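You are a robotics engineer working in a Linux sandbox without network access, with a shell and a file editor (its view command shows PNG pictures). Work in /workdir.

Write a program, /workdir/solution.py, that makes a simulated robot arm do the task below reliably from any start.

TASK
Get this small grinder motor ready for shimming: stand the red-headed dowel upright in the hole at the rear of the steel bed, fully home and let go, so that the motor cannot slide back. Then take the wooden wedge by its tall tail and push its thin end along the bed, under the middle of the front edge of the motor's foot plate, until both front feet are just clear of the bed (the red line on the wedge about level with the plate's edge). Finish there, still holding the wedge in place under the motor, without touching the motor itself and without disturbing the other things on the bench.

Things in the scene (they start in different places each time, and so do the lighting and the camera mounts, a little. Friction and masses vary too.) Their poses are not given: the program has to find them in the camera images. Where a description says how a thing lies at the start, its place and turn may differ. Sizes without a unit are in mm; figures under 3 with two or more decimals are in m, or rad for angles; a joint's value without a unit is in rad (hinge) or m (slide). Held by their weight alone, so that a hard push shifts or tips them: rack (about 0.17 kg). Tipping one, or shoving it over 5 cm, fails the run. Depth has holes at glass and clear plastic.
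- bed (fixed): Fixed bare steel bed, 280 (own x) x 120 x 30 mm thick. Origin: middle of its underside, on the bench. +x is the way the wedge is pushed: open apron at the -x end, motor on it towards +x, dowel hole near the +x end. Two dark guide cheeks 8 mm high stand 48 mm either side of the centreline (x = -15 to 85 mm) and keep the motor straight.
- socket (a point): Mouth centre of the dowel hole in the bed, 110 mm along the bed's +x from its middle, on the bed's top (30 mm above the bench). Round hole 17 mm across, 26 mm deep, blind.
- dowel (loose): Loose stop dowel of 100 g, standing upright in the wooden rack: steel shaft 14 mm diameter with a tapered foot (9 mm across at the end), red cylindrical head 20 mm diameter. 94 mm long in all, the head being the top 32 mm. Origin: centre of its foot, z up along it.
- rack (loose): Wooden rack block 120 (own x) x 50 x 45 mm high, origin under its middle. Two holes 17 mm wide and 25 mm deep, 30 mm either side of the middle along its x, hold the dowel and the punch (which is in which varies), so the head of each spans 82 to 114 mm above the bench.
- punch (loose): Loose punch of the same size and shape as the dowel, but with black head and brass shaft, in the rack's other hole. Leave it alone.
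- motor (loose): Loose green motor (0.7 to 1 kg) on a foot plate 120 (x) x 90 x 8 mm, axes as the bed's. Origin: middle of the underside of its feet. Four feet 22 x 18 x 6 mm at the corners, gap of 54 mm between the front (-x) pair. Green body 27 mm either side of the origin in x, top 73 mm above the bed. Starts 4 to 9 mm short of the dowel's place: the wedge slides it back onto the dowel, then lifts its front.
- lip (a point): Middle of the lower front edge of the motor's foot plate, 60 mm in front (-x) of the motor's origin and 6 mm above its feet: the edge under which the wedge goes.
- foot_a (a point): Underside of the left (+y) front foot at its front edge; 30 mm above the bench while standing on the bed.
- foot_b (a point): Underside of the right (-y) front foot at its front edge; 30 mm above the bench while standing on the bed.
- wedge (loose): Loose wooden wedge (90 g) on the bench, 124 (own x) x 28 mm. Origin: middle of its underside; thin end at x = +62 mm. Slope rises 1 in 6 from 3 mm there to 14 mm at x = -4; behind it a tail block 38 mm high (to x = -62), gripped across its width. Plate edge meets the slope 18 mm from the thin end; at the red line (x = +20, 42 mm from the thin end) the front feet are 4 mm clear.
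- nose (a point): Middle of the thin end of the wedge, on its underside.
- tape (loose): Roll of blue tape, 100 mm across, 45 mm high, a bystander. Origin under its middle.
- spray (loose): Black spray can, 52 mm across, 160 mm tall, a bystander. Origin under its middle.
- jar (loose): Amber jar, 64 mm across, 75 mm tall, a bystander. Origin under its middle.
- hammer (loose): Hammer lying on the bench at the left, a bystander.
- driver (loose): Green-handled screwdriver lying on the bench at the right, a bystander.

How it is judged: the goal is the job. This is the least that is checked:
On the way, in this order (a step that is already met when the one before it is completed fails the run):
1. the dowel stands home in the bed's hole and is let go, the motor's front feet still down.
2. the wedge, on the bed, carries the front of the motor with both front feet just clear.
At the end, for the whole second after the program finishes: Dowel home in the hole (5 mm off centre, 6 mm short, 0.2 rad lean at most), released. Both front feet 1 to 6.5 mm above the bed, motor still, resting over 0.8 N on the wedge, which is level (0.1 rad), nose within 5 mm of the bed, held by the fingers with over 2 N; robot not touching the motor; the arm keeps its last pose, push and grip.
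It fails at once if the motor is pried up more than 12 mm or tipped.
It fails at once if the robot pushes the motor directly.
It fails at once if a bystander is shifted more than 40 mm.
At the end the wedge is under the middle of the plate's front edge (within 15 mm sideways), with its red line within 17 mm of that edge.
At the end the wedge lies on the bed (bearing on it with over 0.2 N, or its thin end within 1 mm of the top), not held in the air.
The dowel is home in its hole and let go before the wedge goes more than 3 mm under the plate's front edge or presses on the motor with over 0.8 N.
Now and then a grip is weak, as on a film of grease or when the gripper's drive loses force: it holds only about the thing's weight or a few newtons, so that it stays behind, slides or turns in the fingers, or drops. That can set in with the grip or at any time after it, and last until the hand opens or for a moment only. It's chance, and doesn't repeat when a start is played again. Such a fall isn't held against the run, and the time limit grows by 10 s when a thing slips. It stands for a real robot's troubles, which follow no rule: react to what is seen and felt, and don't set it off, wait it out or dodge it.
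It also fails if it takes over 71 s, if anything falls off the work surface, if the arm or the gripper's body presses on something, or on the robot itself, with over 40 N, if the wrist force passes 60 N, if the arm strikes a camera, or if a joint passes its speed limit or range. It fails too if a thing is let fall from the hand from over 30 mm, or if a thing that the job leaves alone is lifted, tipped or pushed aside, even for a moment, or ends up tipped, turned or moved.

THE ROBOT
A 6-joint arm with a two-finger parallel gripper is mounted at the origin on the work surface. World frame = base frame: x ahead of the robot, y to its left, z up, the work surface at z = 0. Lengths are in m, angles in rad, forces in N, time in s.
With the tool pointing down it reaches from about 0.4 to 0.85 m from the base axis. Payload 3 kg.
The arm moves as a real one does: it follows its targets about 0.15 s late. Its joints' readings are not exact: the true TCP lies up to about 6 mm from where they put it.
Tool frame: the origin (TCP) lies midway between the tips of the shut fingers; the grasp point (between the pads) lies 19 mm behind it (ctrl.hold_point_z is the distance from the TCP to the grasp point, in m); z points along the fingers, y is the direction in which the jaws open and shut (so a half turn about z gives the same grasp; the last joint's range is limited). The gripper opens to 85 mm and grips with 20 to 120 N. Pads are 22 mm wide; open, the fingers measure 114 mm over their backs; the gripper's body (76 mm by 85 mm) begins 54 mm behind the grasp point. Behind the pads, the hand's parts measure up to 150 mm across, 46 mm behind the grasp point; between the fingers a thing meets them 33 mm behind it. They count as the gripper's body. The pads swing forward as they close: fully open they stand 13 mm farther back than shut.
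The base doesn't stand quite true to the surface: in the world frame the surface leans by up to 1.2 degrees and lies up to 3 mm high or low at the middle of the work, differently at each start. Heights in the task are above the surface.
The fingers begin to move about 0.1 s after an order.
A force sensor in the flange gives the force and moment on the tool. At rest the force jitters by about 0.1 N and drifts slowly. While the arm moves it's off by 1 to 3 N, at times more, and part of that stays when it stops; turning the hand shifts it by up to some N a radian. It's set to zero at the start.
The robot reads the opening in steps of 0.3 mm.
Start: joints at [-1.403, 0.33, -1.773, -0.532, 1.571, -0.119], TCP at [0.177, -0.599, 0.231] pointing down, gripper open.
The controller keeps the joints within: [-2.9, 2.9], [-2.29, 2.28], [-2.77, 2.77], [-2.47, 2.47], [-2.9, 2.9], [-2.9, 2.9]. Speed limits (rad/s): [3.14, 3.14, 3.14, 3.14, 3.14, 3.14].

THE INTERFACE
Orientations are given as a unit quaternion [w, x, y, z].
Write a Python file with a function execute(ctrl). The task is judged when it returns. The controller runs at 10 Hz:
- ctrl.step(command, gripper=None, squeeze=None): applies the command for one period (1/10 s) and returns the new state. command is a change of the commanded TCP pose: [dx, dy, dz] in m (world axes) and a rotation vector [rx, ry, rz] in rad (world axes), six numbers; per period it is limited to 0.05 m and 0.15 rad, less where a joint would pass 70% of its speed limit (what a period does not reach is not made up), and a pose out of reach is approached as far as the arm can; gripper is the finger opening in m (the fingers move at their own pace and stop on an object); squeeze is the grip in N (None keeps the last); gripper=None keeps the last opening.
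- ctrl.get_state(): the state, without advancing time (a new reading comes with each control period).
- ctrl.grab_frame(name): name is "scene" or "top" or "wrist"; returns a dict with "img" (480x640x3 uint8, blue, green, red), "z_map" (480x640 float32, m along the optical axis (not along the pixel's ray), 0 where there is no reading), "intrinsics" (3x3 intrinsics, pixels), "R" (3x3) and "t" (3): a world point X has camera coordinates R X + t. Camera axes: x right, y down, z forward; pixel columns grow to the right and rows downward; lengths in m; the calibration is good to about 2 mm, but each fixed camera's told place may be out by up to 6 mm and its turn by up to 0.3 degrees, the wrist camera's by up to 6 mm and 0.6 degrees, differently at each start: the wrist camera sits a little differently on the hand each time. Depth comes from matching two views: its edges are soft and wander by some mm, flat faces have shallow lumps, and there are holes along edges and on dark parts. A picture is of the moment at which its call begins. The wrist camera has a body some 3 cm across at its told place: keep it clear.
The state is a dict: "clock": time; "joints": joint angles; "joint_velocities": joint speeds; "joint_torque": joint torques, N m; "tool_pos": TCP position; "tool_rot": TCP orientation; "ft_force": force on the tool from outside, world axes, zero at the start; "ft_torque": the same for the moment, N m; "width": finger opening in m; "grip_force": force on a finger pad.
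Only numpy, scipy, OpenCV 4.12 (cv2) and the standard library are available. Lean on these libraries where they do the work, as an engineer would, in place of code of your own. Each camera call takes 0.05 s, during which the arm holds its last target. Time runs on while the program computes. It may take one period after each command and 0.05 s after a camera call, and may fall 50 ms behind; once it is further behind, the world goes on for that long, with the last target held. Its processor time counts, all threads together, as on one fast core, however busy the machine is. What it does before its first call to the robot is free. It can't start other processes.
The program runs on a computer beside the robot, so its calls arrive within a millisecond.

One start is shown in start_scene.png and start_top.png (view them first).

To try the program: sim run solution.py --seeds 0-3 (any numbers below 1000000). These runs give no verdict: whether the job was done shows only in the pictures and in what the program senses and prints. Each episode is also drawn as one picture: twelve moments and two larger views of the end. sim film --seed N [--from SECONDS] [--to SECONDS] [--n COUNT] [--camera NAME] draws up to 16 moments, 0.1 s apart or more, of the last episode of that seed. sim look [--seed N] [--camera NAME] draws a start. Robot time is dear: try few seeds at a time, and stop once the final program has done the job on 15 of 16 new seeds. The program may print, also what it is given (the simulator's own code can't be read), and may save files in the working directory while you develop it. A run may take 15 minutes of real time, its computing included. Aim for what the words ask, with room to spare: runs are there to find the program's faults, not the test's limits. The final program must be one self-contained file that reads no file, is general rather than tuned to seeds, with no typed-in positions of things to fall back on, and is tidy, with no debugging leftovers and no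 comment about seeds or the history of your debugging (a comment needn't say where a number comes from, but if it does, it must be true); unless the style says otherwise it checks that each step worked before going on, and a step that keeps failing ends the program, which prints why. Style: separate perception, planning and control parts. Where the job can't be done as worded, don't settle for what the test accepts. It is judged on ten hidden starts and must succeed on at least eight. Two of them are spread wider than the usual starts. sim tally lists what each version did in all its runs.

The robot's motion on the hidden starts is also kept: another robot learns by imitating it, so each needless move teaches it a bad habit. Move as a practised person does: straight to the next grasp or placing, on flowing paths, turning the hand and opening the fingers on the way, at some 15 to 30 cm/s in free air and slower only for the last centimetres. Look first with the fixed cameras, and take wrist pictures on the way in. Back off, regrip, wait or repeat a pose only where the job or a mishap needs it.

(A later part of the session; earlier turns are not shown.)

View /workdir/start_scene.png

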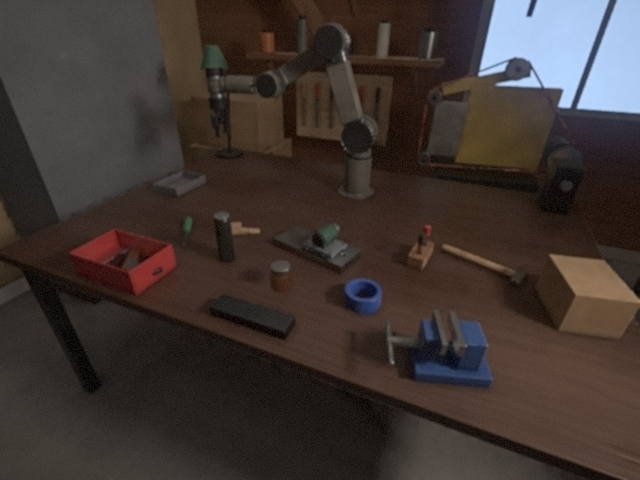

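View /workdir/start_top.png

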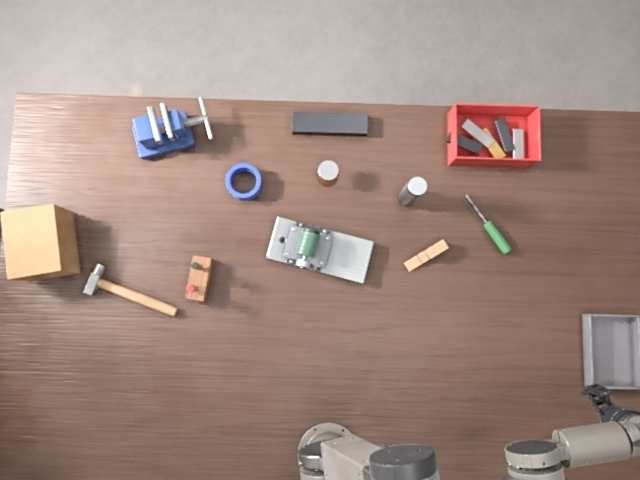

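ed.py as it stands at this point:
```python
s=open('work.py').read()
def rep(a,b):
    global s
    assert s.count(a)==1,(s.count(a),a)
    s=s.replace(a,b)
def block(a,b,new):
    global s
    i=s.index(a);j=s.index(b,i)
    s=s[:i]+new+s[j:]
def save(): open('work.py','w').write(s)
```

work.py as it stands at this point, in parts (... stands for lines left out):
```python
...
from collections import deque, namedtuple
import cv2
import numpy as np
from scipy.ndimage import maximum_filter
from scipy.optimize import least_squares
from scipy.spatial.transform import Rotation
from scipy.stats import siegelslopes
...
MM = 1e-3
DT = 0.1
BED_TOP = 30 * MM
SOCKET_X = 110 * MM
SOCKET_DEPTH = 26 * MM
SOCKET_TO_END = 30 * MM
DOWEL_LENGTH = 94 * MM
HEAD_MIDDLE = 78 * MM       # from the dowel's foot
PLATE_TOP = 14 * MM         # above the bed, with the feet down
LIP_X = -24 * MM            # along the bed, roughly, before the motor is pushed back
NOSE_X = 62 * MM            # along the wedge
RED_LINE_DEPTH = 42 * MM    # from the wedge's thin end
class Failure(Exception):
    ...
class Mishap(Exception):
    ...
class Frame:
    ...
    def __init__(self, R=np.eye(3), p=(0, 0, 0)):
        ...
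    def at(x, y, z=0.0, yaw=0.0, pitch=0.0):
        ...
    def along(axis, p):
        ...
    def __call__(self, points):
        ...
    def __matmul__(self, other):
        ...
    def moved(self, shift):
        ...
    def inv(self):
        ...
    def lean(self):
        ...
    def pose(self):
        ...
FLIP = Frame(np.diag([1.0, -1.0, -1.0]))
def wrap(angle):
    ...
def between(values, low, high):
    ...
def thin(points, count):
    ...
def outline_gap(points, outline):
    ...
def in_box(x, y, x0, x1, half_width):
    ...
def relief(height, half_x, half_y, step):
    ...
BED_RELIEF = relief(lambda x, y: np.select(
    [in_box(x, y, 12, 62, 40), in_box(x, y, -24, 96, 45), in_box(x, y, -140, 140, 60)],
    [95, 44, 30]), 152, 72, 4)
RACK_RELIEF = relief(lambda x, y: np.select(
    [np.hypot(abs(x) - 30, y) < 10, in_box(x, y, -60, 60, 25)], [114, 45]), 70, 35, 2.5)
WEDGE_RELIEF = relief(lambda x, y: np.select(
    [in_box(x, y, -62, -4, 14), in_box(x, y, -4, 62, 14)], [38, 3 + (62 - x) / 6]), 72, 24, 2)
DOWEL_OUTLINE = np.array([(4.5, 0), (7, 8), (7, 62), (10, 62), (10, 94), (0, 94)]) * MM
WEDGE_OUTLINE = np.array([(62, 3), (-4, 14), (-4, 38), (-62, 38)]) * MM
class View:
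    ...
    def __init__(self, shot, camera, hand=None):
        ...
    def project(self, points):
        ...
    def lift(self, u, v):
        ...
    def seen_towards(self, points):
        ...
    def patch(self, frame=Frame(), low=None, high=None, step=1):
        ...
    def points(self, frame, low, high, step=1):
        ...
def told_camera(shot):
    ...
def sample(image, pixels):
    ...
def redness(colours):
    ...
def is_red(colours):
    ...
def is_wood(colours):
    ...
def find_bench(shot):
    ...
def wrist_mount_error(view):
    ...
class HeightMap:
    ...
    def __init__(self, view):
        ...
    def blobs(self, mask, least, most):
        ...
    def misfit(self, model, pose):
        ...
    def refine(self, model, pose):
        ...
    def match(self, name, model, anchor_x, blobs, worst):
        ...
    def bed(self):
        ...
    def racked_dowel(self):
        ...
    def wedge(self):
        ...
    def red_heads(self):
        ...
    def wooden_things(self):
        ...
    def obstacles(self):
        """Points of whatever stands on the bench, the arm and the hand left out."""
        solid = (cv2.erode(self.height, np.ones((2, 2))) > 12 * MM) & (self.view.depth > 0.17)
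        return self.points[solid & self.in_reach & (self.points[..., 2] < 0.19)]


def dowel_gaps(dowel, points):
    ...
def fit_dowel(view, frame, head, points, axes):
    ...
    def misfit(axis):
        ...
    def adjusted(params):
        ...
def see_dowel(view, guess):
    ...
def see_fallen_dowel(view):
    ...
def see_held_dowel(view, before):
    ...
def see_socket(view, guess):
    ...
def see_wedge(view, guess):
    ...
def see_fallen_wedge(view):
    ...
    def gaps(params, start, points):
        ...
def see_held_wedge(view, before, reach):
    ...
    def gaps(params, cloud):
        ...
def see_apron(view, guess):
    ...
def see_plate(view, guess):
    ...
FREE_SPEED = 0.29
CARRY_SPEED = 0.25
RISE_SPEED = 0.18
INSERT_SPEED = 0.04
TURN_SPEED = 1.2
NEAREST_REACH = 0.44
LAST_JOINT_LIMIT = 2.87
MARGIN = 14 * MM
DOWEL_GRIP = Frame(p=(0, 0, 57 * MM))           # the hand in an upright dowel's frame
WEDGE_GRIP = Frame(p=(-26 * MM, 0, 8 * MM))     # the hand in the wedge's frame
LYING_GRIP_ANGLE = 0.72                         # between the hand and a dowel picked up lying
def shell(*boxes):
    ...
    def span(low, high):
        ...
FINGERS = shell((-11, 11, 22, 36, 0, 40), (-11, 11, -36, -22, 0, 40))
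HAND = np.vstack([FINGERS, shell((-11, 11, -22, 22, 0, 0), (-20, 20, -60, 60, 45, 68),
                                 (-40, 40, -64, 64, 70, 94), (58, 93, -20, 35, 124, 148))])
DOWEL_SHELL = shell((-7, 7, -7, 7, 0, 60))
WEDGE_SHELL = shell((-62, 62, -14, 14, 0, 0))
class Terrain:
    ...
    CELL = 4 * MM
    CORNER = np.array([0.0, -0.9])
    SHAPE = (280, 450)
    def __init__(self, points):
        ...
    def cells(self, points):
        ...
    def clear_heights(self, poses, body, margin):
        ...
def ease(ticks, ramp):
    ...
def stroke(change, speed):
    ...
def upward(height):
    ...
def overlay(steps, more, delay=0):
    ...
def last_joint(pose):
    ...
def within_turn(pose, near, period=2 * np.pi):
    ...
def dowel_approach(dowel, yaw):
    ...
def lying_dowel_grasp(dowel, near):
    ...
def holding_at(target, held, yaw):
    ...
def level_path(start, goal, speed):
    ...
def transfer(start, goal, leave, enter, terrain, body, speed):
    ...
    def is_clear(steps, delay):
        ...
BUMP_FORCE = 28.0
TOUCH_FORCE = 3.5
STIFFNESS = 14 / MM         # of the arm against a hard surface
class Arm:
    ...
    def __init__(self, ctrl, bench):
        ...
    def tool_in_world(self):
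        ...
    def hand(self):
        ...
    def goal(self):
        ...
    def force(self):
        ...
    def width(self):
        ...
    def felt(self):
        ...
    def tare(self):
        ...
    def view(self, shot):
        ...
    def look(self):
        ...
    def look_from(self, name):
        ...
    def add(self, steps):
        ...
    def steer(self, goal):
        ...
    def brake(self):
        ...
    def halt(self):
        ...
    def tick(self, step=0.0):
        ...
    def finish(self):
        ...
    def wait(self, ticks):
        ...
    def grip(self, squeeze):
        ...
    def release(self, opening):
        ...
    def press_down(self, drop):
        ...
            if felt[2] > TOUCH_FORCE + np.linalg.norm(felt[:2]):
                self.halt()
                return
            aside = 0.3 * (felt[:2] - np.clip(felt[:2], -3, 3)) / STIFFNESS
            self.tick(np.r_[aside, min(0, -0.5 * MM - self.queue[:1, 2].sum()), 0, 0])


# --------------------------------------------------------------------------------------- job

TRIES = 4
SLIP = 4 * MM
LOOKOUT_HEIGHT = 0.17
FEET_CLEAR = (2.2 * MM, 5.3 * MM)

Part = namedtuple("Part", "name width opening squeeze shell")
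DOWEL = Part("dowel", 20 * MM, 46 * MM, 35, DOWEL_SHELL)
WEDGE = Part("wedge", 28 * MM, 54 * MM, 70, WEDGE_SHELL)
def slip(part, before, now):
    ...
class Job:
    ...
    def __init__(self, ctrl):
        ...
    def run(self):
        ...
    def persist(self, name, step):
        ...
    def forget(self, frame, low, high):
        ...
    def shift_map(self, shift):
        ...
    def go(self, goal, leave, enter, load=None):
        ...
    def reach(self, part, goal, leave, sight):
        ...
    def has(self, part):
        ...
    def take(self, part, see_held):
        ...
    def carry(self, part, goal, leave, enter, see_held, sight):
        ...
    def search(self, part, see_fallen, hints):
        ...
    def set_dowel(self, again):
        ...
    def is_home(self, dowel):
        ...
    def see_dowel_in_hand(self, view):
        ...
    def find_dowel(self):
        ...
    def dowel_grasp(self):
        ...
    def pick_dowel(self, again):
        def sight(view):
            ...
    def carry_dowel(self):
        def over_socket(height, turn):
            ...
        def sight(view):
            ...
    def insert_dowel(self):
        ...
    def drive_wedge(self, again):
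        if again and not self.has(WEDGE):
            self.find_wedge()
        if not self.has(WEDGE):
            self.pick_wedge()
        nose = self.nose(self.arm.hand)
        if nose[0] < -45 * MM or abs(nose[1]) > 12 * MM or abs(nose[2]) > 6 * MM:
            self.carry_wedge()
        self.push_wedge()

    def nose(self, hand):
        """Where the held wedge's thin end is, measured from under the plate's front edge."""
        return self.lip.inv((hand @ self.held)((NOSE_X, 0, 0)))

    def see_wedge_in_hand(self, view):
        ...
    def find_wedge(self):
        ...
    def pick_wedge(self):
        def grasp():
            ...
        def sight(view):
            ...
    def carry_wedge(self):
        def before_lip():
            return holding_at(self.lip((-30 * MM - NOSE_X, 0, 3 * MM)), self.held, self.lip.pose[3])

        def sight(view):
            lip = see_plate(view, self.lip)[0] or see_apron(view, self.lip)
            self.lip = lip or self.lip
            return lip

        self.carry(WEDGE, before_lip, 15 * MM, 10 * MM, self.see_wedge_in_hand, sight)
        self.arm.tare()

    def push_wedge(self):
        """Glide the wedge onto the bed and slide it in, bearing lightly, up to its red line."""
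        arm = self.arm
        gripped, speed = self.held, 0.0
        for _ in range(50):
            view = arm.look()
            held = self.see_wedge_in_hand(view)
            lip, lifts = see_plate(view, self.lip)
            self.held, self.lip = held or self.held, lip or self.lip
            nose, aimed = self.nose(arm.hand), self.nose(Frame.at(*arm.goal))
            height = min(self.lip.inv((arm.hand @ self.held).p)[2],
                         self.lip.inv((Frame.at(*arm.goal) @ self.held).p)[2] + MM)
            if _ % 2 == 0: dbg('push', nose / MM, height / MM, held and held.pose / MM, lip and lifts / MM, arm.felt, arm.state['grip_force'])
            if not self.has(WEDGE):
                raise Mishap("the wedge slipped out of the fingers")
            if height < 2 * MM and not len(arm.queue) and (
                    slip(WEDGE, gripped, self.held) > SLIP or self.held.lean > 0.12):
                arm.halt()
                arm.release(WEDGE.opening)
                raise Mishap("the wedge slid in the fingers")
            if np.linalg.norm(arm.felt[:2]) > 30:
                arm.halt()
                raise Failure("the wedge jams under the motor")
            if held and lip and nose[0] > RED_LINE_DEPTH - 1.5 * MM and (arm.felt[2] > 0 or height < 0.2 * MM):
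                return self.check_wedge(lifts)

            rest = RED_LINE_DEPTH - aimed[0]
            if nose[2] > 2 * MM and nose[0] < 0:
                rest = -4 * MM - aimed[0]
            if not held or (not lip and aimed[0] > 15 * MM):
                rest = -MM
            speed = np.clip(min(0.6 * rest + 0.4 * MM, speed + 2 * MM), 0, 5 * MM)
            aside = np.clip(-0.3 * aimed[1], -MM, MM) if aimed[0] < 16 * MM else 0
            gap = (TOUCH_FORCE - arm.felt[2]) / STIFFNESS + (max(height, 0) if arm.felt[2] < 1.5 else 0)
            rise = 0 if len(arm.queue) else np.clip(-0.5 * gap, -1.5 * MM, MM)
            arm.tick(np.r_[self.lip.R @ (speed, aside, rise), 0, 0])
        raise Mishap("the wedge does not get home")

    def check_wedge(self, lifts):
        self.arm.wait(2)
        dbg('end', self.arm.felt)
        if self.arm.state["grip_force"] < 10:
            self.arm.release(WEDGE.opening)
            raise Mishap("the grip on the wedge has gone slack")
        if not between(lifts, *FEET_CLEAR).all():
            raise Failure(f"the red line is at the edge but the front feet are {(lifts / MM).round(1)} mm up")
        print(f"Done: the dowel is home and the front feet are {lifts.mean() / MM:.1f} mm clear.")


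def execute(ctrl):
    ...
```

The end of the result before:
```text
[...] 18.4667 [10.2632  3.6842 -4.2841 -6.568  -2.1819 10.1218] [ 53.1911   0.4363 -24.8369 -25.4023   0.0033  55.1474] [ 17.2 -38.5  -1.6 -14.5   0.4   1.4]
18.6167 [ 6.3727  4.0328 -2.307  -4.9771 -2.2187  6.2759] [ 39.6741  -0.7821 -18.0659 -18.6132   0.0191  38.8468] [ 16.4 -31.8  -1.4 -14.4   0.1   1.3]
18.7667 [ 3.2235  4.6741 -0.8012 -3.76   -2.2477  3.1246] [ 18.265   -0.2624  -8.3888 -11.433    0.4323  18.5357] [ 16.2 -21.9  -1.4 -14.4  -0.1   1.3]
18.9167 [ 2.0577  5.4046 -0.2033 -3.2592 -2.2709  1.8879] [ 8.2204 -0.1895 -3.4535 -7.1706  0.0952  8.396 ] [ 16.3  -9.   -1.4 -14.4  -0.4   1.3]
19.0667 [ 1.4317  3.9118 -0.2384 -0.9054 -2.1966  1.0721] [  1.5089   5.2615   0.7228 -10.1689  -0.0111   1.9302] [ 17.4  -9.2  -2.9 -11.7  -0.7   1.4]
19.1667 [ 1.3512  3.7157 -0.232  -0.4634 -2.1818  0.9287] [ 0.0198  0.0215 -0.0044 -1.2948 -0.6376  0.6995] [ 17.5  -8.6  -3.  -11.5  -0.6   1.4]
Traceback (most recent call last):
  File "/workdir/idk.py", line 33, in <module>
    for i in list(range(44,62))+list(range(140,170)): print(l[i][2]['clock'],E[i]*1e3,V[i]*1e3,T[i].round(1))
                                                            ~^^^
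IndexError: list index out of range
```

```bash
cd /workdir; cat > idk2.py <<'E'
import pickle,numpy as np
from scipy.spatial.transform import Rotation as Ro
from scipy.optimize import least_squares
np.set_printoptions(precision=3,suppress=True,linewidth=200)
x=[0.0742,0.2755,0.3619,0.3148,0.232,0.2269]
u=lambda a:np.array([np.sin(a),0,np.cos(a)])
def fk(q):
    a=q[1]-q[2]+q[3];Rz=Ro.from_euler('z',q[0]).as_matrix()
    R=Ro.from_euler('ZYZ',[q[0],a,(q[4]-np.pi/2)]).as_matrix()@Ro.from_euler('y',-np.pi/2).as_matrix()@Ro.from_euler('z',-q[5]).as_matrix()@np.diag([1,-1,-1])
    return Rz@(np.c_[[0,1,0],[0,0,1],u(q[1]),u(q[1]-q[2]),u(a)]@x[:5])+x[5]*R[:,2],R
def J(q):
    p,R=fk(q);return np.array([np.r_[fk(q+e*1e-6)[0]-p,Ro.from_matrix(fk(q+e*1e-6)[1]@R.T).as_rotvec()]/1e-6 for e in np.eye(6)]).T
def prep(r):
    l=pickle.load(open(f'data/r{r}.pkl','rb'))[0]
    p=l[0][2]['tool_pos'].copy();R=Ro.from_quat(np.roll(l[0][2]['tool_rot'],-1));C=[]
    for c,g,s in l:
        p=p+c[:3];R=Ro.from_rotvec(c[3:])*R;q=s['joints'].copy()
        for _ in range(3):
            P,Q=fk(q);q+=np.linalg.solve(J(q),np.r_[p-P,Ro.from_matrix(R.as_matrix()@Q.T).as_rotvec()])
        C.append(q)
    return np.array([s['clock'] for _,_,s in l]),np.array(C),np.array([s['joints'] for _,_,s in l]),np.array([s['joint_velocities'] for _,_,s in l]),np.array([s['joint_torque'] for _,_,s in l])
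def sim(t,C,par):
    T,d,Ti,off,ramp=par;h=.01;ref=q=C[0];I=0;out=[q]
    for k in range(1,len(t)):
        n=int(round((t[k]-t[k-1])/h))
        for i in range(n):
            f=min(max((i+1-(n-10))/ramp,0),1);c=C[k-1]+(C[k]-C[k-1])*f
            ref+=(c-ref)*h/T;I+=(ref-q)*h/Ti;uu=ref-q+I
            if uu>d:q+=uu-d
            elif uu<-d:q+=uu+d
        out.append(q)
    return np.array(out)+off
if __name__=='__main__':
  for r in (0,3,4,5):
    t,C,Q,V,Tq=prep(r)
    for j in range(5):
        m=(abs(V[:,j])<.12)&(t>3)
        f=least_squares(lambda p:(sim(t,C[:,j].tolist(),p)-Q[:,j])[m]*1e3,[.1,.003,.6,0,10],x_scale=[.01,.001,.1,.001,1],loss='soft_l1',f_scale=.5,diff_step=1e-3)
        f0=least_squares(lambda p:(sim(t,C[:,j].tolist(),[p[0],0,1e3,p[1],10])-Q[:,j])[m]*1e3,[.1,0],x_scale=[.01,.001],loss='soft_l1')
        print(r,j,f.x*[1,1e3,1,1e3,1],f.fun.std().round(2),f0.fun.std().round(2))
E
python3 idk2.py
```

```text
0 0 [ 0.143  5.811  0.515 -0.738 18.885] 0.89 2.02
0 1 [ 0.139  8.244  0.186 -1.994 15.029] 0.62 2.86
0 2 [ 0.171  6.636  0.158 -0.476 24.234] 2.57 3.53
0 3 [ 0.103  6.341  0.708  2.426 33.408] 2.75 5.11
0 4 [0.006 1.492 1.051 0.387 6.   ] 0.73 0.93
3 0 [ 0.153 16.006  0.405 -0.913 13.482] 1.2 1.78
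3 1 [ 0.123  7.632  0.231 -2.189 25.354] 1.28 3.85
3 2 [ 0.197  7.786  0.241 -0.521  6.527] 1.81 2.79
3 3 [  0.097   5.106   0.651   1.786 273.28 ] 2.39 5.09
3 4 [0.225 3.001 0.272 1.182 2.042] 1.77 1.74
4 0 [ 0.127  5.764  0.29  -0.646 36.041] 1.38 2.37
4 1 [ 0.121  7.288  0.364 -1.874 26.625] 1.01 4.66
4 2 [ 0.15   5.34   0.222  0.039 15.195] 2.06 2.99
4 3 [ 0.109  6.323  0.166  0.668 87.642] 1.65 3.91
4 4 [ 0.8    2.13   0.624  0.467 58.983] 1.19 1.37
5 0 [ 0.117  4.699  0.294 -0.781 48.136] 0.47 2.15
5 1 [ 0.118  6.884  0.43  -2.113 44.83 ] 2.22 5.35
5 2 [ 0.144  4.771  0.211  0.456 47.221] 2.17 3.19
5 3 [ 0.11   2.376  0.612  2.107 42.603] 3.55 4.75
5 4 [0.342 3.919 1.13  0.328 0.616] 1.88 1.93
/workdir/idk2.py:28: RuntimeWarning: overflow encountered in scalar add
  ref+=(c-ref)*h/T;I+=(ref-q)*h/Ti;uu=ref-q+I
/workdir/idk2.py:28: RuntimeWarning: invalid value encountered in scalar subtract
  ref+=(c-ref)*h/T;I+=(ref-q)*h/Ti;uu=ref-q+I
/workdir/idk2.py:38: RuntimeWarning: overflow encountered in multiply
  f=least_squares(lambda p:(sim(t,C[:,j].tolist(),p)-Q[:,j])[m]*1e3,[.1,.003,.6,0,10],x_scale=[.01,.001,.1,.001,1],loss='soft_l1',f_scale=.5,diff_step=1e-3)
/workdir/idk2.py:28: RuntimeWarning: overflow encountered in scalar divide
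  ref+=(c-ref)*h/T;I+=(ref-q)*h/Ti;uu=ref-q+I
/workdir/idk2.py:28: RuntimeWarning: invalid value encountered in scalar add
  ref+=(c-ref)*h/T;I+=(ref-q)*h/Ti;uu=ref-q+I
```

```bash
cd /workdir; cat > e3.py <<'E'
from ed import *
block('    def push_wedge(','    def check_wedge','''    def push_wedge(self):
        """Glide the wedge onto the bed and slide it in, bearing lightly, up to its red line."""
        arm = self.arm
        gripped, slide = self.held, Slide()
        for _ in range(60):
            view = arm.look()
            held = self.see_wedge_in_hand(view)
            lip, lifts = see_plate(view, self.lip)
            self.held, self.lip = held or self.held, lip or self.lip
            nose, aimed = self.nose(arm.hand), self.nose(Frame.at(*arm.goal))
            if _ % 2 == 0: dbg('push', nose / MM, aimed / MM, held and held.pose / MM, lip and lifts / MM, arm.felt, slide.bias / MM, slide.give / MM)
            if not self.has(WEDGE):
                raise Mishap("the wedge slipped out of the fingers")
            if nose[2] < 2 * MM and not len(arm.queue) and (
                    slip(WEDGE, gripped, self.held) > SLIP or self.held.lean > 0.12):
                arm.halt()
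                arm.release(WEDGE.opening)
                raise Mishap("the wedge slid in the fingers")
            if np.linalg.norm(arm.felt[:2]) > 30:
                arm.halt()
                raise Failure("the wedge jams under the motor")
            if held and lip and nose[0] > RED_LINE_DEPTH - 1.5 * MM and arm.felt[2] > 0:
                return self.check_wedge(lifts)

            depth = RED_LINE_DEPTH
            if nose[0] < 0 and nose[2] > 2.2 * MM:
                depth = -4 * MM
            elif not held or (not lip and aimed[0] > 15 * MM):
                depth = aimed[0] - MM
            elif lip and lifts.max() > FEET_CLEAR[1] - MM:
                depth = nose[0]
            step = slide.step(aimed, depth, arm.felt[2], settled=not len(arm.queue))
            arm.tick(np.r_[self.lip.R @ step, 0, 0])
        raise Mishap("the wedge does not get home")

''')
rep('''        """Where the held wedge's thin end is, measured from under the plate's front edge."""
        return self.lip.inv((hand @ self.held)((NOSE_X, 0, 0)))''','''        """How far the held wedge's thin end is under the plate and off its middle, and how far
        the wedge's middle is above the bed."""
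        wedge = self.lip.inv @ hand @ self.held
        return np.r_[wedge((NOSE_X, 0, 0))[:2], wedge.p[2]]''')
rep('''# --------------------------------------------------------------------------------------- job''','''class Slide:
    """Control of the wedge's push. Sticky joints make the hand dip by millimetres as a move
    changes direction, so it comes down on a shallow slope and yields like a soft spring."""

    def __init__(self):
        self.advance, self.give, self.bias = 0.0, 0.0, 0.9 * MM

    def step(self, aimed, depth, support, settled):
        """The next step (along, across, up) for a wedge aimed at (depth, offset, height)."""
        fastest = 5 * MM if aimed[0] < -12 * MM else 3.5 * MM
        self.advance = np.clip(min(0.6 * (depth - aimed[0]) + 0.4 * MM, self.advance + 2 * MM), 0, fastest)
        across = np.clip(-0.3 * aimed[1], -MM, MM) if aimed[0] < 16 * MM else 0
        slope = np.clip(-0.16 * (aimed[0] + self.advance + 4 * MM), 0, 4 * MM)
        self.give += 0.3 * (0.1 * MM * max(support, 0) - self.give)
        if slope == 0 and support < 1.5:
            self.bias = min(self.bias + 0.12 * MM, 4 * MM)
        elif support > 8:
            self.bias = max(self.bias - 0.1 * MM, 0.5 * MM)
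        rise = 0.7 * (slope + self.give - self.bias - aimed[2]) if settled else 0
        return np.array([self.advance, across, np.clip(rise, -1.2 * MM, 1.2 * MM)])


# --------------------------------------------------------------------------------------- job''')
rep('(-30 * MM - NOSE_X, 0, 3 * MM)','(-34 * MM - NOSE_X, 0, 3 * MM)')
rep('nose[0] < -45 * MM or','nose[0] < -50 * MM or')
rep('''        return self.points[solid & self.in_reach & (self.points[..., 2] < 0.19)]''','''        keep = solid & self.in_reach & (self.points[..., 2] < 0.19)
        return np.c_[self.points[keep][:, :2], np.minimum(self.points[..., 2], self.height + MM)[keep]]''')
save()
E
python3 e3.py; cat work.py harness.txt > dev.py; sim run dev.py --seeds 1,3,5 | grep -v -E " carry .*False|steer|sight|lack"
```

```text
seed 1: ran (22.37 s, 0.17 s of it while the program computed)
  peaks (forces smoothed over 0.04 s; joint_speed as a share of its limit): {'wrist_N': 20.0, 'joint_speed': 0.46}
  printed:
    5.22 take 0.0192 34.6157 [  0.2  -0.  -58.5  -0.   -6.2]
    9.42 inserted [  0.1  -0.3 -26.1] [  0.8  -0.  -58.4  -0.  -13.9]
    9.77 released (array([ -0.4,  -0.6, -26.2]), np.float64(0.007976470699918446))
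    13.97 take 0.0281 64.9169 [23.9  2.2 -9.9 93.1 15. ]
    16.62 push [-37.    7.2  17.2] [-33.8  -0.1   3.1] [ 24.    2.  -10.  107.6  14. ] None [-0.2 -0.6 -0.9] 0.9 0.0
    16.92 push [-32.6   0.2   6.5] [-27.9   0.    2.9] [ 23.9   1.9 -10.1 109.4  17.8] None [ 0.8 -0.4 -0.9] 0.9 0.0081
    17.22 push [-24.5  -0.8   3.6] [-17.9   0.2   1.9] [ 24.    1.9 -10.  113.9  16.6] None [ 0.7 -0.3  0. ] 0.9 0.0301
    17.52 push [-13.8  -2.4   0.6] [-6.5 -1.4  0.2] [ 23.6   1.9 -10.1 107.1  22. ] [-0.3 -0.6] [ 2.2 -4.  17.4] 0.9 0.1795
    17.82 push [-6.1 -1.8  0.4] [ 0.  -0.2  0.2] [ 23.5   1.8 -10.1 111.1  26.9] [-0.3 -0.5] [ 1.7 -4.3 20.1] 0.7 1.0296
    18.12 push [ 1.  -1.3  0.4] [ 6.8 -0.3  0.9] [ 23.6   2.  -10.1 104.3  25.9] [-0.2 -0.4] [ 2.2 -3.6 17. ] 0.5 1.48
    18.42 push [ 7.6 -0.6  0.2] [13.3  0.1  1. ] [ 23.6   1.9 -10.2 112.2  25.9] [-0.2 -0.5] [ 2.  -3.8 14.7] 0.5 1.5627
    18.72 push [14.6 -0.8  0.1] [20.1 -0.2  0.8] [ 23.6   2.  -10.3 106.6  26.2] [-0.2 -0.4] [ 2.3 -4.  13.6] 0.5 1.5018
    19.02 push [17.2 -0.6  0.1] [23.  -0.1  1. ] [ 23.7   1.9 -10.1 108.8  24.3] [-0.3 -0.5] [ 2.  -5.4 12.5] 0.5 1.4012
    19.32 push [18.1 -0.8  0.1] [24.  -0.3  0.8] [ 23.7   2.  -10.2 105.5  25.1] [-0.2 -0.3] [ 2.4 -6.3 12.5] 0.5 1.3195
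    19.62 push [24.5 -1.   0.1] [30.5 -0.5  0.8] [ 23.7   2.  -10.1 103.2  22.9] [0.9 0.6] [ 2.1 -6.1 13. ] 0.5 1.2894
    19.92 push [31.4 -1.1  0. ] [37.5 -0.6  0.8] [ 23.7   2.1 -10.1 102.5  22.1] [2.1 1.7] [ 2.5 -6.3 12.6] 0.5 1.3032
    20.22 push [37.7 -1.3 -0.1] [41.9 -0.8  0.7] [ 23.7   1.9 -10.1  98.7  23.4] [3.1 2.8] [ 1.9 -5.3 12.7] 0.5 1.2843
    20.52 push [40.1 -1.3 -0.1] [42.4 -0.8  0.7] [ 23.7   1.9 -10.2  98.7  24.6] [3.6 3.3] [ 2.3 -5.8 12. ] 0.5 1.2552
    20.82 push [40.6 -1.1 -0.1] [42.8 -0.7  0.8] [ 23.7   1.9 -10.1  98.7  22.8] [3.5 3.3] [ 2.4 -6.2 12.8] 0.5 1.2399
    21.02 end [ 2.6 -6.5 11.8]
    Done: the dowel is home and the front feet are 3.4 mm clear.
    record 7
seed 3: ran (21.35 s, 0.15 s of it while the program computed)
  peaks (forces smoothed over 0.04 s; joint_speed as a share of its limit): {'wrist_N': 34.73, 'joint_speed': 0.4}
  printed:
    5.30 take 0.0192 34.7157 [  1.2   0.8 -58.1   0.   -8.4]
    9.50 inserted [ -0.2  -0.1 -26.6] [  1.6   0.7 -58.    0.1 -13.4]
    9.85 released (array([ -0.2,  -0.7, -26.5]), np.float64(0.004655660696450136))
    13.60 take 0.027 69.4964 [25.3 -0.1 -9.6  1.   4.6]
    15.50 push [-40.9   0.3  22.7] [-34.1  -0.2   3. ] [25.2 -0.  -9.6 -9.4  5.5] None [-0.9  0.3  0.2] 0.9 0.0
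    15.80 push [-32.8  -0.1   7.3] [-28.    0.3   3. ] [25.3  0.1 -9.6 -2.9  6.2] None [ 0.3 -0.4 -0.4] 0.9 0.0046
    16.10 push [-24.1   0.7   3.6] [-18.    0.5   1.8] [25.3 -0.  -9.6  6.5  6.4] None [-0.6 -0.7 -1.4] 0.9 0.0022
    16.40 push [-10.8  -0.3   1.6] [-6.1 -0.3 -0.2] [25.3  0.1 -9.6  5.1  5.6] [-0.1 -0.1] [-0.2 -0.6 -0.6] 0.9 0.0011
    16.70 push [-3.7 -0.3  0. ] [ 0.7 -0.1 -1. ] [25.2 -0.  -9.6  5.   6. ] [-0.  -0.1] [-0.9 -1.   2.3] 1.14 0.0005
    17.00 push [ 2.3 -1.3 -0.1] [ 7.8 -0.3 -0.8] [25.3  0.2 -9.5 -0.8  4.9] [-0.1 -0.2] [-1.3 -4.  18.8] 1.04 0.3261
    Trouble driving the wedge: the hand met something in its way.
    17.25 push [ 6.6 -2.3 -0.1] [ 4.9 -1.8  0.9] [25.4  0.  -9.5 -2.5  4. ] [ 0.1 -0.2] [-1.4 -7.5 34.3] 0.9 0.0
    17.55 push [ 6.3 -1.9 -0.1] [10.1 -0.6  0.9] [25.3 -0.  -9.4  6.4  5.7] [ 0.1 -0.1] [-1.7 -7.3 34.5] 0.7 1.7555
    17.85 push [11.4 -1.  -0. ] [16.9  0.   1.6] [25.4  0.1 -9.5  4.5  5.6] [ 0.1 -0. ] [ 0.1 -4.7 20. ] 0.5 2.1859
    18.15 push [17.7 -0.6 -0. ] [23.2 -0.3  1.6] [25.3  0.1 -9.5  0.2  5.8] [ 0. -0.] [-1.  -8.4 21.8] 0.5 2.1395
    18.45 push [18.  -0.7 -0.1] [23.5 -0.4  1.6] [25.3  0.  -9.5 -0.8  4.7] [ 0.1 -0. ] [-0.4 -8.1 21.7] 0.5 2.1727
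    18.75 push [20.  -0.9 -0. ] [25.6 -0.6  1.7] [25.2  0.3 -9.5 -8.7  6.9] [0.4 0.3] [-1.  -7.4 20.9] 0.5 2.1595
    19.05 push [27.  -1.1 -0. ] [32.5 -0.7  1.6] [25.3  0.  -9.5 -5.7  5.3] [1.5 1.4] [-0.4 -8.7 21.5] 0.5 2.1404
    19.35 push [34.  -0.3 -0.1] [39.5  0.1  1.5] [25.2  0.1 -9.6  0.1  6.8] [2.6 2.6] [-0.1 -8.2 21.9] 0.5 2.1304
    19.65 push [39.4 -0.5 -0.2] [42.  -0.1  1.6] [25.1  0.1 -9.6  0.1  9.8] [3.6 3.4] [-0.3 -8.6 20.8] 0.5 2.1513
    20.00 end [-0.1 -7.2 21.3]
    Done: the dowel is home and the front feet are 3.6 mm clear.
    record 8
seed 5: ran (22.09 s, 0.14 s of it while the program computed)
  peaks (forces smoothed over 0.04 s; joint_speed as a share of its limit): {'wrist_N': 29.14, 'joint_speed': 0.31}
  printed:
    5.29 take 0.0192 35.0703 [  0.2  -0.1 -58.5  -0.   -7.3]
    9.74 inserted [ -1.1  -0.6 -26.1] [  0.4  -0.1 -58.5  -0.   -9.2]
    10.09 released (array([ -1. ,  -1. , -26.1]), np.float64(0.00954416528269687))
    13.94 take 0.027 69.5441 [24.5 -0.1 -9.5  9.8  4.9]
    16.34 push [-34.5  -0.9  31.4] [-33.9  -0.1   3. ] [24.5  0.  -9.5  0.7  4.8] None [ 0.4 -0.1 -0.6] 0.9 0.0
    16.64 push [-32.4  -1.9  10.1] [-28.1   0.    2.9] [24.4  0.  -9.6  2.3  4.9] None [-0.2  0.5 -1.3] 0.9 0.0
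    16.94 push [-23.7  -0.6   4.1] [-18.   -0.    1.8] [24.5  0.  -9.5  0.5  5.4] None [-0.6 -0.5 -0.3] 0.9 0.0
    17.24 push [-10.4   1.1   1.9] [-4.6  1.3  0.3] [24.4  0.2 -9.6 -2.5  4.7] [ 0.1 -0.3] [ 0.2 -0.  -0.8] 0.9 0.0
    17.54 push [-2.1  1.2  0.1] [ 2.   0.3 -0.9] [24.3  0.  -9.4 -3.9  5.8] [ 0.2 -0.2] [-1.1 -1.5  5.5] 1.14 0.0071
    17.84 push [ 4.1  1.  -0. ] [ 8.9  0.3 -0.7] [24.4  0.1 -9.5 -1.   6.9] [ 0.3 -0.2] [-1.  -3.7 17.2] 1.04 0.5487
    18.14 push [10.6  0.9 -0.1] [15.6 -0.1  0.3] [24.4  0.2 -9.5 -6.7  2.6] [ 0.2 -0.2] [-0.4 -6.3 25.3] 0.84 1.2589
    18.44 push [17.3  1.  -0. ] [22.3 -0.   1.2] [24.5  0.1 -9.4 -1.8  1.2] [ 0.2 -0.1] [-1.3 -4.7 21.8] 0.64 2.0315
    18.74 push [18.   1.5 -0. ] [23.1  0.3  1.5] [24.4 -0.  -9.5  3.3  4.9] [ 0.4 -0.1] [-1.  -4.8 15.9] 0.5 2.007
    19.04 push [19.3  1.2 -0.1] [24.2 -0.3  1.2] [24.4  0.  -9.5 -1.   5.7] [0.5 0.1] [-1.2 -4.6  8.4] 0.5 1.6968
    19.34 push [26.1  2.  -0.1] [30.9  0.4  0.7] [24.3 -0.  -9.6 14.9  5.1] [1.7 1.4] [-0.8 -3.7  2.9] 0.5 1.1511
    19.64 push [33.8  0.7  0.8] [37.9  0.   0.2] [24.4  0.1 -9.6  2.3  7.4] [3.6 3.2] [-0.4 -1.5 -4. ] 0.62 0.6256
    19.94 push [40.   0.2  0.3] [41.9  0.1 -0.6] [24.2  0.1 -9.7  2.3 11.3] [4.2 3.8] [-1.  -1.7 -4.8] 0.86 0.3065
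    20.24 push [42.1  0.1  0. ] [42.3  0.1 -0.8] [24.3  0.1 -9.7  2.3  8.7] [4.3 3.9] [-0.7 -1.5 -3.7] 1.1 0.1502
    20.54 push [42.3 -0.1 -0.1] [42.8  0.1 -1.2] [24.4  0.1 -9.6  2.3  5.1] [4.3 3.7] [-1.5 -1.5  1.9] 1.34 0.0736
    20.74 end [-2.8 -3.1  7.2]
    Done: the dowel is home and the front feet are 4.0 mm clear.
    record 6
seed 1 drawn, picture: /workdir/pics/film_24_1.png
seed 3 drawn, picture: /workdir/pics/film_24_3.png
seed 5 drawn, picture: /workdir/pics/film_24_5.png
3 run
```

```bash
cd /workdir; cat > e4.py <<'E'
from ed import *
rep('''        fastest = 5 * MM if aimed[0] < -12 * MM else 3.5 * MM
''','''        fastest = (5 * MM if aimed[0] < -14 * MM else 3.5 * MM) * np.clip((24 - support) / 16, 0.25, 1)
''')
block('        self.give += 0.3','        rise = 0.7','''        self.give += 0.6 * (0.08 * MM * max(support, 0) - self.give)
        if slope == 0 or support > 5:
            self.bias = np.clip(self.bias + 0.025 * MM * np.clip(5 - support, -12, 8), -3 * MM, 4 * MM)
''')
rep("rise = 0.7 * (slope","rise = 0.85 * (slope")
rep("np.clip(rise, -1.2 * MM, 1.2 * MM)","np.clip(rise, -1.2 * MM, 1.5 * MM)")
rep("0.0, 0.0, 0.9 * MM","0.0, 0.0, 0.5 * MM")
save()
E
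python3 e4.py; cat work.py harness.txt > dev.py; sim run dev.py --seeds 3,6,7,8 | grep -v -E " carry .*False|steer|sight|lack" | cut -c1-150
```

```text
seed 3: ran (21.77 s, 0.33 s of it while the program computed)
  peaks (forces smoothed over 0.04 s; joint_speed as a share of its limit): {'wrist_N': 31.88, 'joint_speed': 0.4}
  printed:
    5.39 take 0.0192 34.6956 [  1.4   0.5 -58.2   0.  -10.6]
    9.69 inserted [  0.5   0.2 -26.5] [  1.8   0.7 -58.    0.1 -16.4]
    10.04 released (array([  0.7,  -0.7, -26.5]), np.float64(0.012558219318669264))
    13.79 take 0.027 69.7075 [25.5 -0.1 -9.5  5.7  5. ]
    15.69 push [-40.6   0.4  22.6] [-34.    0.3   3. ] [25.4  0.1 -9.6 -5.2  6.2] None [1.4 0.4 0.7] 0.5 0.0
    15.99 push [-32.4  -0.2   7.2] [-27.9   0.4   3. ] [25.5  0.2 -9.6 -3.3  5.4] None [ 0.4 -0.7 -0.3] 0.5 0.0153
    16.29 push [-23.9   0.5   3.6] [-18.    0.4   1.9] [25.4  0.  -9.6  4.4  5. ] None [ 0.5 -0.5  0.4] 0.5 0.0025
    16.59 push [-10.7  -0.8   1.7] [-6.1 -0.8 -0. ] [25.4 -0.1 -9.6 -0.9  6.4] [-0.1 -0.1] [-0.3 -0.5 -0.4] 0.5 0.0228
    16.89 push [-3.5 -0.2  0.2] [ 0.6 -0.2 -0.7] [25.4  0.  -9.5  5.7  6. ] [-0.  -0.2] [ 0.5  0.3 -0.5] 0.7707 0.0036
    17.19 push [ 2.3 -0.8 -0. ] [ 7.3  0.2 -0.4] [25.3  0.1 -9.5  5.9  6.3] [ 0.1 -0.1] [ 0.2 -3.4 15.8] 0.8218 0.4047
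    Trouble driving the wedge: the hand met something in its way.
    17.44 push [ 5.7 -1.5 -0. ] [ 4.8 -1.2  1. ] [25.4  0.1 -9.4  1.9  6.7] [ 0.1 -0.2] [-1.1 -7.1 32. ] 0.5 0.0
    17.74 push [ 5.8 -1.4 -0.1] [ 6.5 -0.4  2. ] [25.4 -0.1 -9.5  3.9  4.7] [ 0.1 -0.2] [ 0.4 -3.7 15.3] -0.1 2.1563
    18.04 push [7.8 0.1 0. ] [11.7 -0.2  1.3] [25.4  0.  -9.6  5.   4.9] [ 0.1 -0.1] [ 0.5 -0.7  1.5] -0.3301 0.8274
    18.34 push [14.3  0.8  0.1] [18.2 -0.1  0.3] [25.4 -0.  -9.6  1.   7.7] [ 0.1 -0.1] [ 0.8 -0.2  1.4] -0.1121 0.1609
    18.64 push [17.6  0.4 -0. ] [21.7 -0.4  0.1] [25.4  0.  -9.6 -2.5  7.6] [-0. -0.] [ 0.4 -2.3  0.6] 0.0353 0.1821
    18.94 push [17.8  0.5 -0. ] [21.8  0.  -0.3] [25.4 -0.  -9.6 -0.6  7.6] [-0.  -0.2] [ 0.3 -1.8 -3.4] 0.332 0.0407
    19.24 push [23.3  0.5  0. ] [27.4  0.3 -0.7] [25.4  0.1 -9.6 -0.9  7.1] [1.1 0.9] [-0.2 -2.9 -3.7] 0.732 0.0065
    19.54 push [30.  -0.1 -0.1] [34.2  0.1 -1. ] [25.4  0.  -9.6  0.2  4.3] [2.  1.9] [ 0.3 -3.8 -1.3] 1.1117 0.001
    19.84 push [36.7 -0.1  0. ] [40.7  0.2 -1.2] [25.5 -0.  -9.4 -3.   2.3] [3.  2.9] [ 0.6 -5.   3.9] 1.3622 0.0618
    20.14 push [40.8 -0.3 -0.1] [42.4  0.1 -0.9] [25.4 -0.  -9.5 -3.   4.3] [3.9 3.5] [ 0.1 -4.3  5.3] 1.339 0.421
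    20.34 end [-0.1 -4.2  3.2]
    Done: the dowel is home and the front feet are 3.7 mm clear.
    record 9
seed 6: ran (23.26 s, 0.21 s of it while the program computed)
  peaks (forces smoothed over 0.04 s; joint_speed as a share of its limit): {'wrist_N': 24.85, 'joint_speed': 0.26}
  printed:
    5.66 take 0.0192 35.0107 [  1.1   0.5 -58.    0.  -12.6]
    10.06 inserted [  0.2  -0.3 -26.5] [  1.1   0.7 -58.    0.1 -15. ]
    10.41 released (array([  0. ,  -1. , -26.5]), np.float64(0.003856933903094026))
    14.56 take 0.027 69.4615 [25.6  0.2 -9.4 -7.8  2. ]
    17.21 push [-41.2  -1.2  22. ] [-34.   -0.3   2.9] [25.5  0.4 -9.4  0.2  4.1] None [-0.1  0.8 -0.4] 0.5 0.0
    17.51 push [-32.8   0.2   7.1] [-28.1  -0.4   3. ] [25.5  0.3 -9.3 -0.9  3.2] None [ 0.1 -0.1 -1.3] 0.5 0.0
    17.81 push [-24.2   0.1   3.7] [-18.2   0.2   2.1] [25.4  0.  -9.2 10.9  2.2] None [ 0.2  0.3 -0.4] 0.5 0.0
    18.11 push [-14.8  -0.9   1.8] [-10.2  -0.7   0.5] [25.5  0.2 -9.3  3.4  3. ] [-0.5 -0.1] [-0.   0.2 -0.2] 0.5 0.0
    18.41 push [-7.6 -1.1  0.7] [-3.6 -0.9 -0.5] [ 25.5   0.4  -9.3 -10.8   4.3] [ 0.1 -0.1] [-0.8 -0.4 -0.7] 0.635 0.0
    18.71 push [-0.9 -0.2 -0.1] [ 3.2 -0.  -0.9] [25.5  0.2 -9.3  4.2  2.1] [0.1 0. ] [ 0.  -0.3 -0.2] 0.9107 0.0
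    19.01 push [ 5.6 -0.4 -0.1] [ 9.9  0.2 -1.1] [25.6  0.2 -9.3  7.   1.7] [ 0.1 -0.1] [-0.6 -1.2  4.8] 1.1127 0.1023
    19.31 push [11.6 -0.8 -0.1] [16.3 -0.1 -0.6] [25.4  0.2 -9.2  0.4  2.6] [0.1 0. ] [-0.4 -2.9 10.8] 1.0333 0.5107
    19.61 push [17.3 -1.2 -0.1] [20.7 -0.1  0.4] [25.5  0.2 -9.2  2.3  1.4] [0.1 0.1] [ 0.1 -5.7 19.1] 0.6226 1.0383
    19.91 push [18.  -1.3 -0.1] [20.5  0.   1.5] [25.7  0.2 -9.2  0.1  0.5] [0.2 0.1] [-0.3 -7.9 23.7] 0.0226 1.5879
    20.21 push [17.9 -1.2 -0.1] [21.1 -0.5  1.8] [25.5  0.3 -9.3 -2.8  1. ] [0.1 0. ] [ 0.3 -3.7  8.5] -0.4874 1.3529
    20.51 push [21.2 -1.1 -0.1] [25.9 -0.3  1.5] [25.4  0.2 -9.2  6.   2.6] [0.6 0.5] [-0.3 -5.8 13.6] -0.7027 0.8658
    20.81 push [26.7 -0.6 -0.1] [30.4  0.   2.1] [25.5  0.3 -9.3  7.2  1.3] [1.5 1.5] [-0.3 -5.4 10.3] -1.1476 1.0815
    21.11 push [31.6 -0.8 -0.1] [36.5 -0.5  2. ] [25.6  0.1 -9.3 -0.1  2.3] [2.3 2.3] [-0.9 -5.1  6.2] -1.3127 0.6735
    21.41 push [38.1 -1.6 -0.1] [41.5 -1.1  2. ] [25.5  0.2 -9.2 -8.5  0. ] [3.4 3.3] [ 0.1 -5.4 10.9] -1.4136 0.6034
    21.71 push [41.1 -1.6 -0.1] [42.6 -1.   2.5] [25.6  0.2 -9.3 -8.5  0.6] [3.8 3.7] [-0.  -3.   1.9] -1.7255 0.8617
    21.91 end [-0.3 -0.9 -4.3]
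    Done: the dowel is home and the front feet are 3.8 mm clear.
    record 10
seed 7: ran (24.65 s, 0.3 s of it while the program computed)
  peaks (forces smoothed over 0.04 s; joint_speed as a share of its limit): {'wrist_N': 13.19, 'joint_speed': 0.42}
  printed:
    5.70 take 0.0192 34.8143 [ -0.1  -0.1 -57.8   0.    6.5]
    9.80 inserted [ -0.3  -0.6 -25.7] [  0.3   0.1 -57.6   0.    2. ]
    10.15 released (array([ -0.3,  -0.8, -25.9]), np.float64(0.0025302354177414756))
    14.10 take 0.027 69.8148 [ 25.5   0.3  -9.5 -13.9   9.4]
    14.65 carry [ 23.5  -0.3 -23.7  21.8   8.9] True 4.0393
    Trouble driving the wedge: the wedge slid in the fingers.
    17.05 take 0.027 68.7771 [27.3  0.  -8.8  3.4  1.7]
    19.15 push [-40.3   3.2  17.7] [-34.   0.   3.] [27.3 -0.1 -8.9  1.9  3.5] None [ 2.  -0.9 -1.3] 0.5 0.0
    19.45 push [-32.8   1.1   6. ] [-28.1   0.3   3. ] [27.3  0.1 -8.9  4.6  4.1] None [-0.6 -1.3 -1.1] 0.5 0.0183
    19.75 push [-24.1  -0.1   3.5] [-18.   -0.5   1.9] [27.3  0.2 -8.8 -7.8  3.3] None [ 0.1 -0.9 -0.7] 0.5 0.0029
    20.05 push [-12.4  -1.7   1.6] [-7.8 -1.8  0.3] [27.4  0.  -8.9  7.8  2.2] [-0.2 -0.5] [-0.8 -0.6 -0.4] 0.5 0.0005
    20.35 push [-5.4 -1.6  0.6] [-1.1 -0.8 -0.6] [27.4  0.  -8.8  7.2  1.8] [ 0.  -0.3] [-0.6 -0.5  0.6] 0.6283 0.0001
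    20.65 push [ 1.4 -1.5  0.4] [ 5.7 -0.5 -0.8] [27.4 -0.  -8.9  2.3  4.1] [-0.1 -0.3] [-0.4 -2.   4. ] 0.8384 0.06
    20.95 push [ 8.  -1.1  0.3] [12.4 -0.4 -0.5] [27.4  0.1 -8.9 -6.   5.2] [ 0.  -0.2] [-1.  -2.3  8.7] 0.8177 0.4153
    21.25 push [13.9 -0.   0.1] [18.1  0.1 -0. ] [27.3  0.1 -9.1 -0.2  8.8] [ 0.1 -0.1] [-0.8 -5.  14. ] 0.5791 0.7528
    21.55 push [16.4 -0.   0.2] [20.5 -0.  -0. ] [27.2  0.1 -9.   2.1  8.9] [ 0.  -0.1] [-1.2 -2.5  1. ] 0.516 0.3884
    21.85 push [16.6  0.2  0.2] [20.8  0.1 -0.7] [27.3  0.1 -9.   1.   6.4] [0.3 0. ] [-0.6 -2.8 -3.9] 0.7705 0.0813
    22.15 push [23.  -0.3  1.1] [27.1  0.2 -1.2] [27.3 -0.1 -9.   4.1  6.3] [2.1 1.9] [-0.4 -1.9 -4.3] 1.1705 0.013
    22.45 push [30.1  0.4  0.1] [34.2  1.1 -1.6] [27.2 -0.  -9.1 14.6  7.7] [2.1 1.8] [-0.5 -3.6  1.5] 1.5705 0.0021
    22.75 push [36.6 -0.2  0. ] [40.5  0.7 -1.3] [27.1  0.  -9.   8.6  8.5] [3.1 2.9] [-0.4 -4.5  5.9] 1.5962 0.3889
    23.05 push [41.   0.2 -0. ] [42.3  0.7 -1.1] [27.1  0.  -9.1  8.6 10.2] [3.9 3.6] [-1.8 -4.9  5.6] 1.5795 0.4056
    23.25 end [-0.9 -4.5  5.1]
    Done: the dowel is home and the front feet are 3.7 mm clear.
    record 12
seed 8: ran (21.99 s, 0.19 s of it while the program computed)
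  peaks (forces smoothed over 0.04 s; joint_speed as a share of its limit): {'wrist_N': 32.1, 'joint_speed': 0.4}
  printed:
    5.19 take 0.0192 34.511 [  1.6  -0.1 -57.5  -0.  -11.6]
    9.59 inserted [ -0.1  -0.6 -26.6] [  1.5  -0.1 -57.4  -0.   -9.7]
    9.94 released (array([ -0.1,  -0.3, -26.5]), np.float64(0.003358588978760403))
    13.79 take 0.027 69.4424 [25.4 -0.4 -9.6  5.1  2.4]
    15.79 push [-39.1   3.1  18.4] [-34.2  -0.    3.1] [ 25.2   0.   -9.6 -13.    2.5] None [ 0.5 -0.3 -1. ] 0.5 0.0
    16.09 push [-32.6   0.2   6.6] [-28.1   0.3   3. ] [25.3 -0.3 -9.6 -1.1  1.9] None [-1.2 -1.1 -0.5] 0.5 0.0
    16.39 push [-25.   -1.6   4.9] [-18.1   0.2   2. ] [25.3  0.  -9.5 -5.6  1.9] None [-0.2 -0.1 -0.7] 0.5 0.0
    16.69 push [-14.9   0.2   2.5] [-10.    0.7   0.6] [25.3 -0.2 -9.6 -2.8  3.5] [-0.  -0.6] [-0.4 -0.3 -0.9] 0.5 0.0
    16.99 push [-7.3 -0.   0.7] [-3.1  0.  -0.5] [25.4 -0.1 -9.6 -6.   2.1] [ 0.2 -0.6] [-0.2 -0.3 -0.8] 0.6279 0.0
    17.29 push [-1.  -0.3  0.1] [ 3.6  0.1 -0.7] [25.4 -0.  -9.6 -5.4  5.4] [ 0.2 -0.6] [-0.1 -2.3  7.5] 0.8554 0.0802
    17.59 push [ 4.6 -1.1 -0. ] [8.9 0.1 0.2] [25.3 -0.2 -9.6 -5.9  6. ] [ 0.2 -0.6] [-0.2 -6.1 23.7] 0.5648 0.8346
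    Trouble driving the wedge: the hand met something in its way.
    17.84 push [ 7.1 -1.6 -0. ] [ 6.1 -1.5  0.9] [ 25.4  -0.1  -9.6 -11.9   4.3] [ 0.1 -0.5] [-0.5 -4.9 21.4] 0.5 0.0
    18.14 push [ 7.2 -1.4 -0. ] [ 7.9 -0.4  1.4] [25.3 -0.1 -9.6 -5.7  4.2] [ 0.3 -0.5] [-0.2 -5.2 21.4] -0.1 1.4232
    18.44 push [ 7.8 -0.3  0.1] [11.3  0.   1.5] [25.3 -0.1 -9.6 -5.2  5.6] [ 0.1 -0.6] [ 0.1 -1.8  3.5] -0.4489 0.972
    18.74 push [14.2  0.3  0.4] [18.1 -0.2  0.5] [ 25.3   0.   -9.6 -11.    4.6] [ 0.1 -0.5] [ 0.1 -1.4 -3.1] -0.2823 0.2222
    19.04 push [17.4  0.9 -0. ] [21.5  0.2  0.2] [25.3 -0.2 -9.7 -3.9  7. ] [ 0.3 -0.4] [-0.2 -2.9  0.5] -0.0276 0.1706
    19.34 push [20.1  0.8 -0. ] [24.2  0.3 -0.2] [25.3 -0.1 -9.8 -1.3  6.6] [ 0.7 -0. ] [-0.  -2.3 -4.5] 0.2784 0.0379
    19.64 push [26.9 -0.5  0.1] [31.2 -0.6 -0.5] [ 25.3  -0.1  -9.7 -13.5   3.9] [1.8 1.1] [-0.1 -1.7 -5.2] 0.6784 0.0061
    19.94 push [33.6 -0.2 -0. ] [38.1 -0.1 -1. ] [25.4  0.  -9.6 -8.   2.6] [2.9 2.1] [-1.1 -2.6 -2.5] 1.0784 0.001
    20.24 push [39.4 -0.6 -0.2] [41.8 -0.2 -1.5] [25.4  0.  -9.7 -8.   4.3] [3.8 3. ] [ 0.3 -4.4  2. ] 1.4166 0.0002
    20.59 end [-0.1 -6.2  6.8]
    Done: the dowel is home and the front feet are 3.7 mm clear.
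    record 11
seed 3 drawn, picture: /workdir/pics/film_28_3.png
seed 6 drawn, picture: /workdir/pics/film_28_6.png
seed 7 drawn, picture: /workdir/pics/film_28_7.png
seed 8 drawn, picture: /workdir/pics/film_28_8.png
4 run
```

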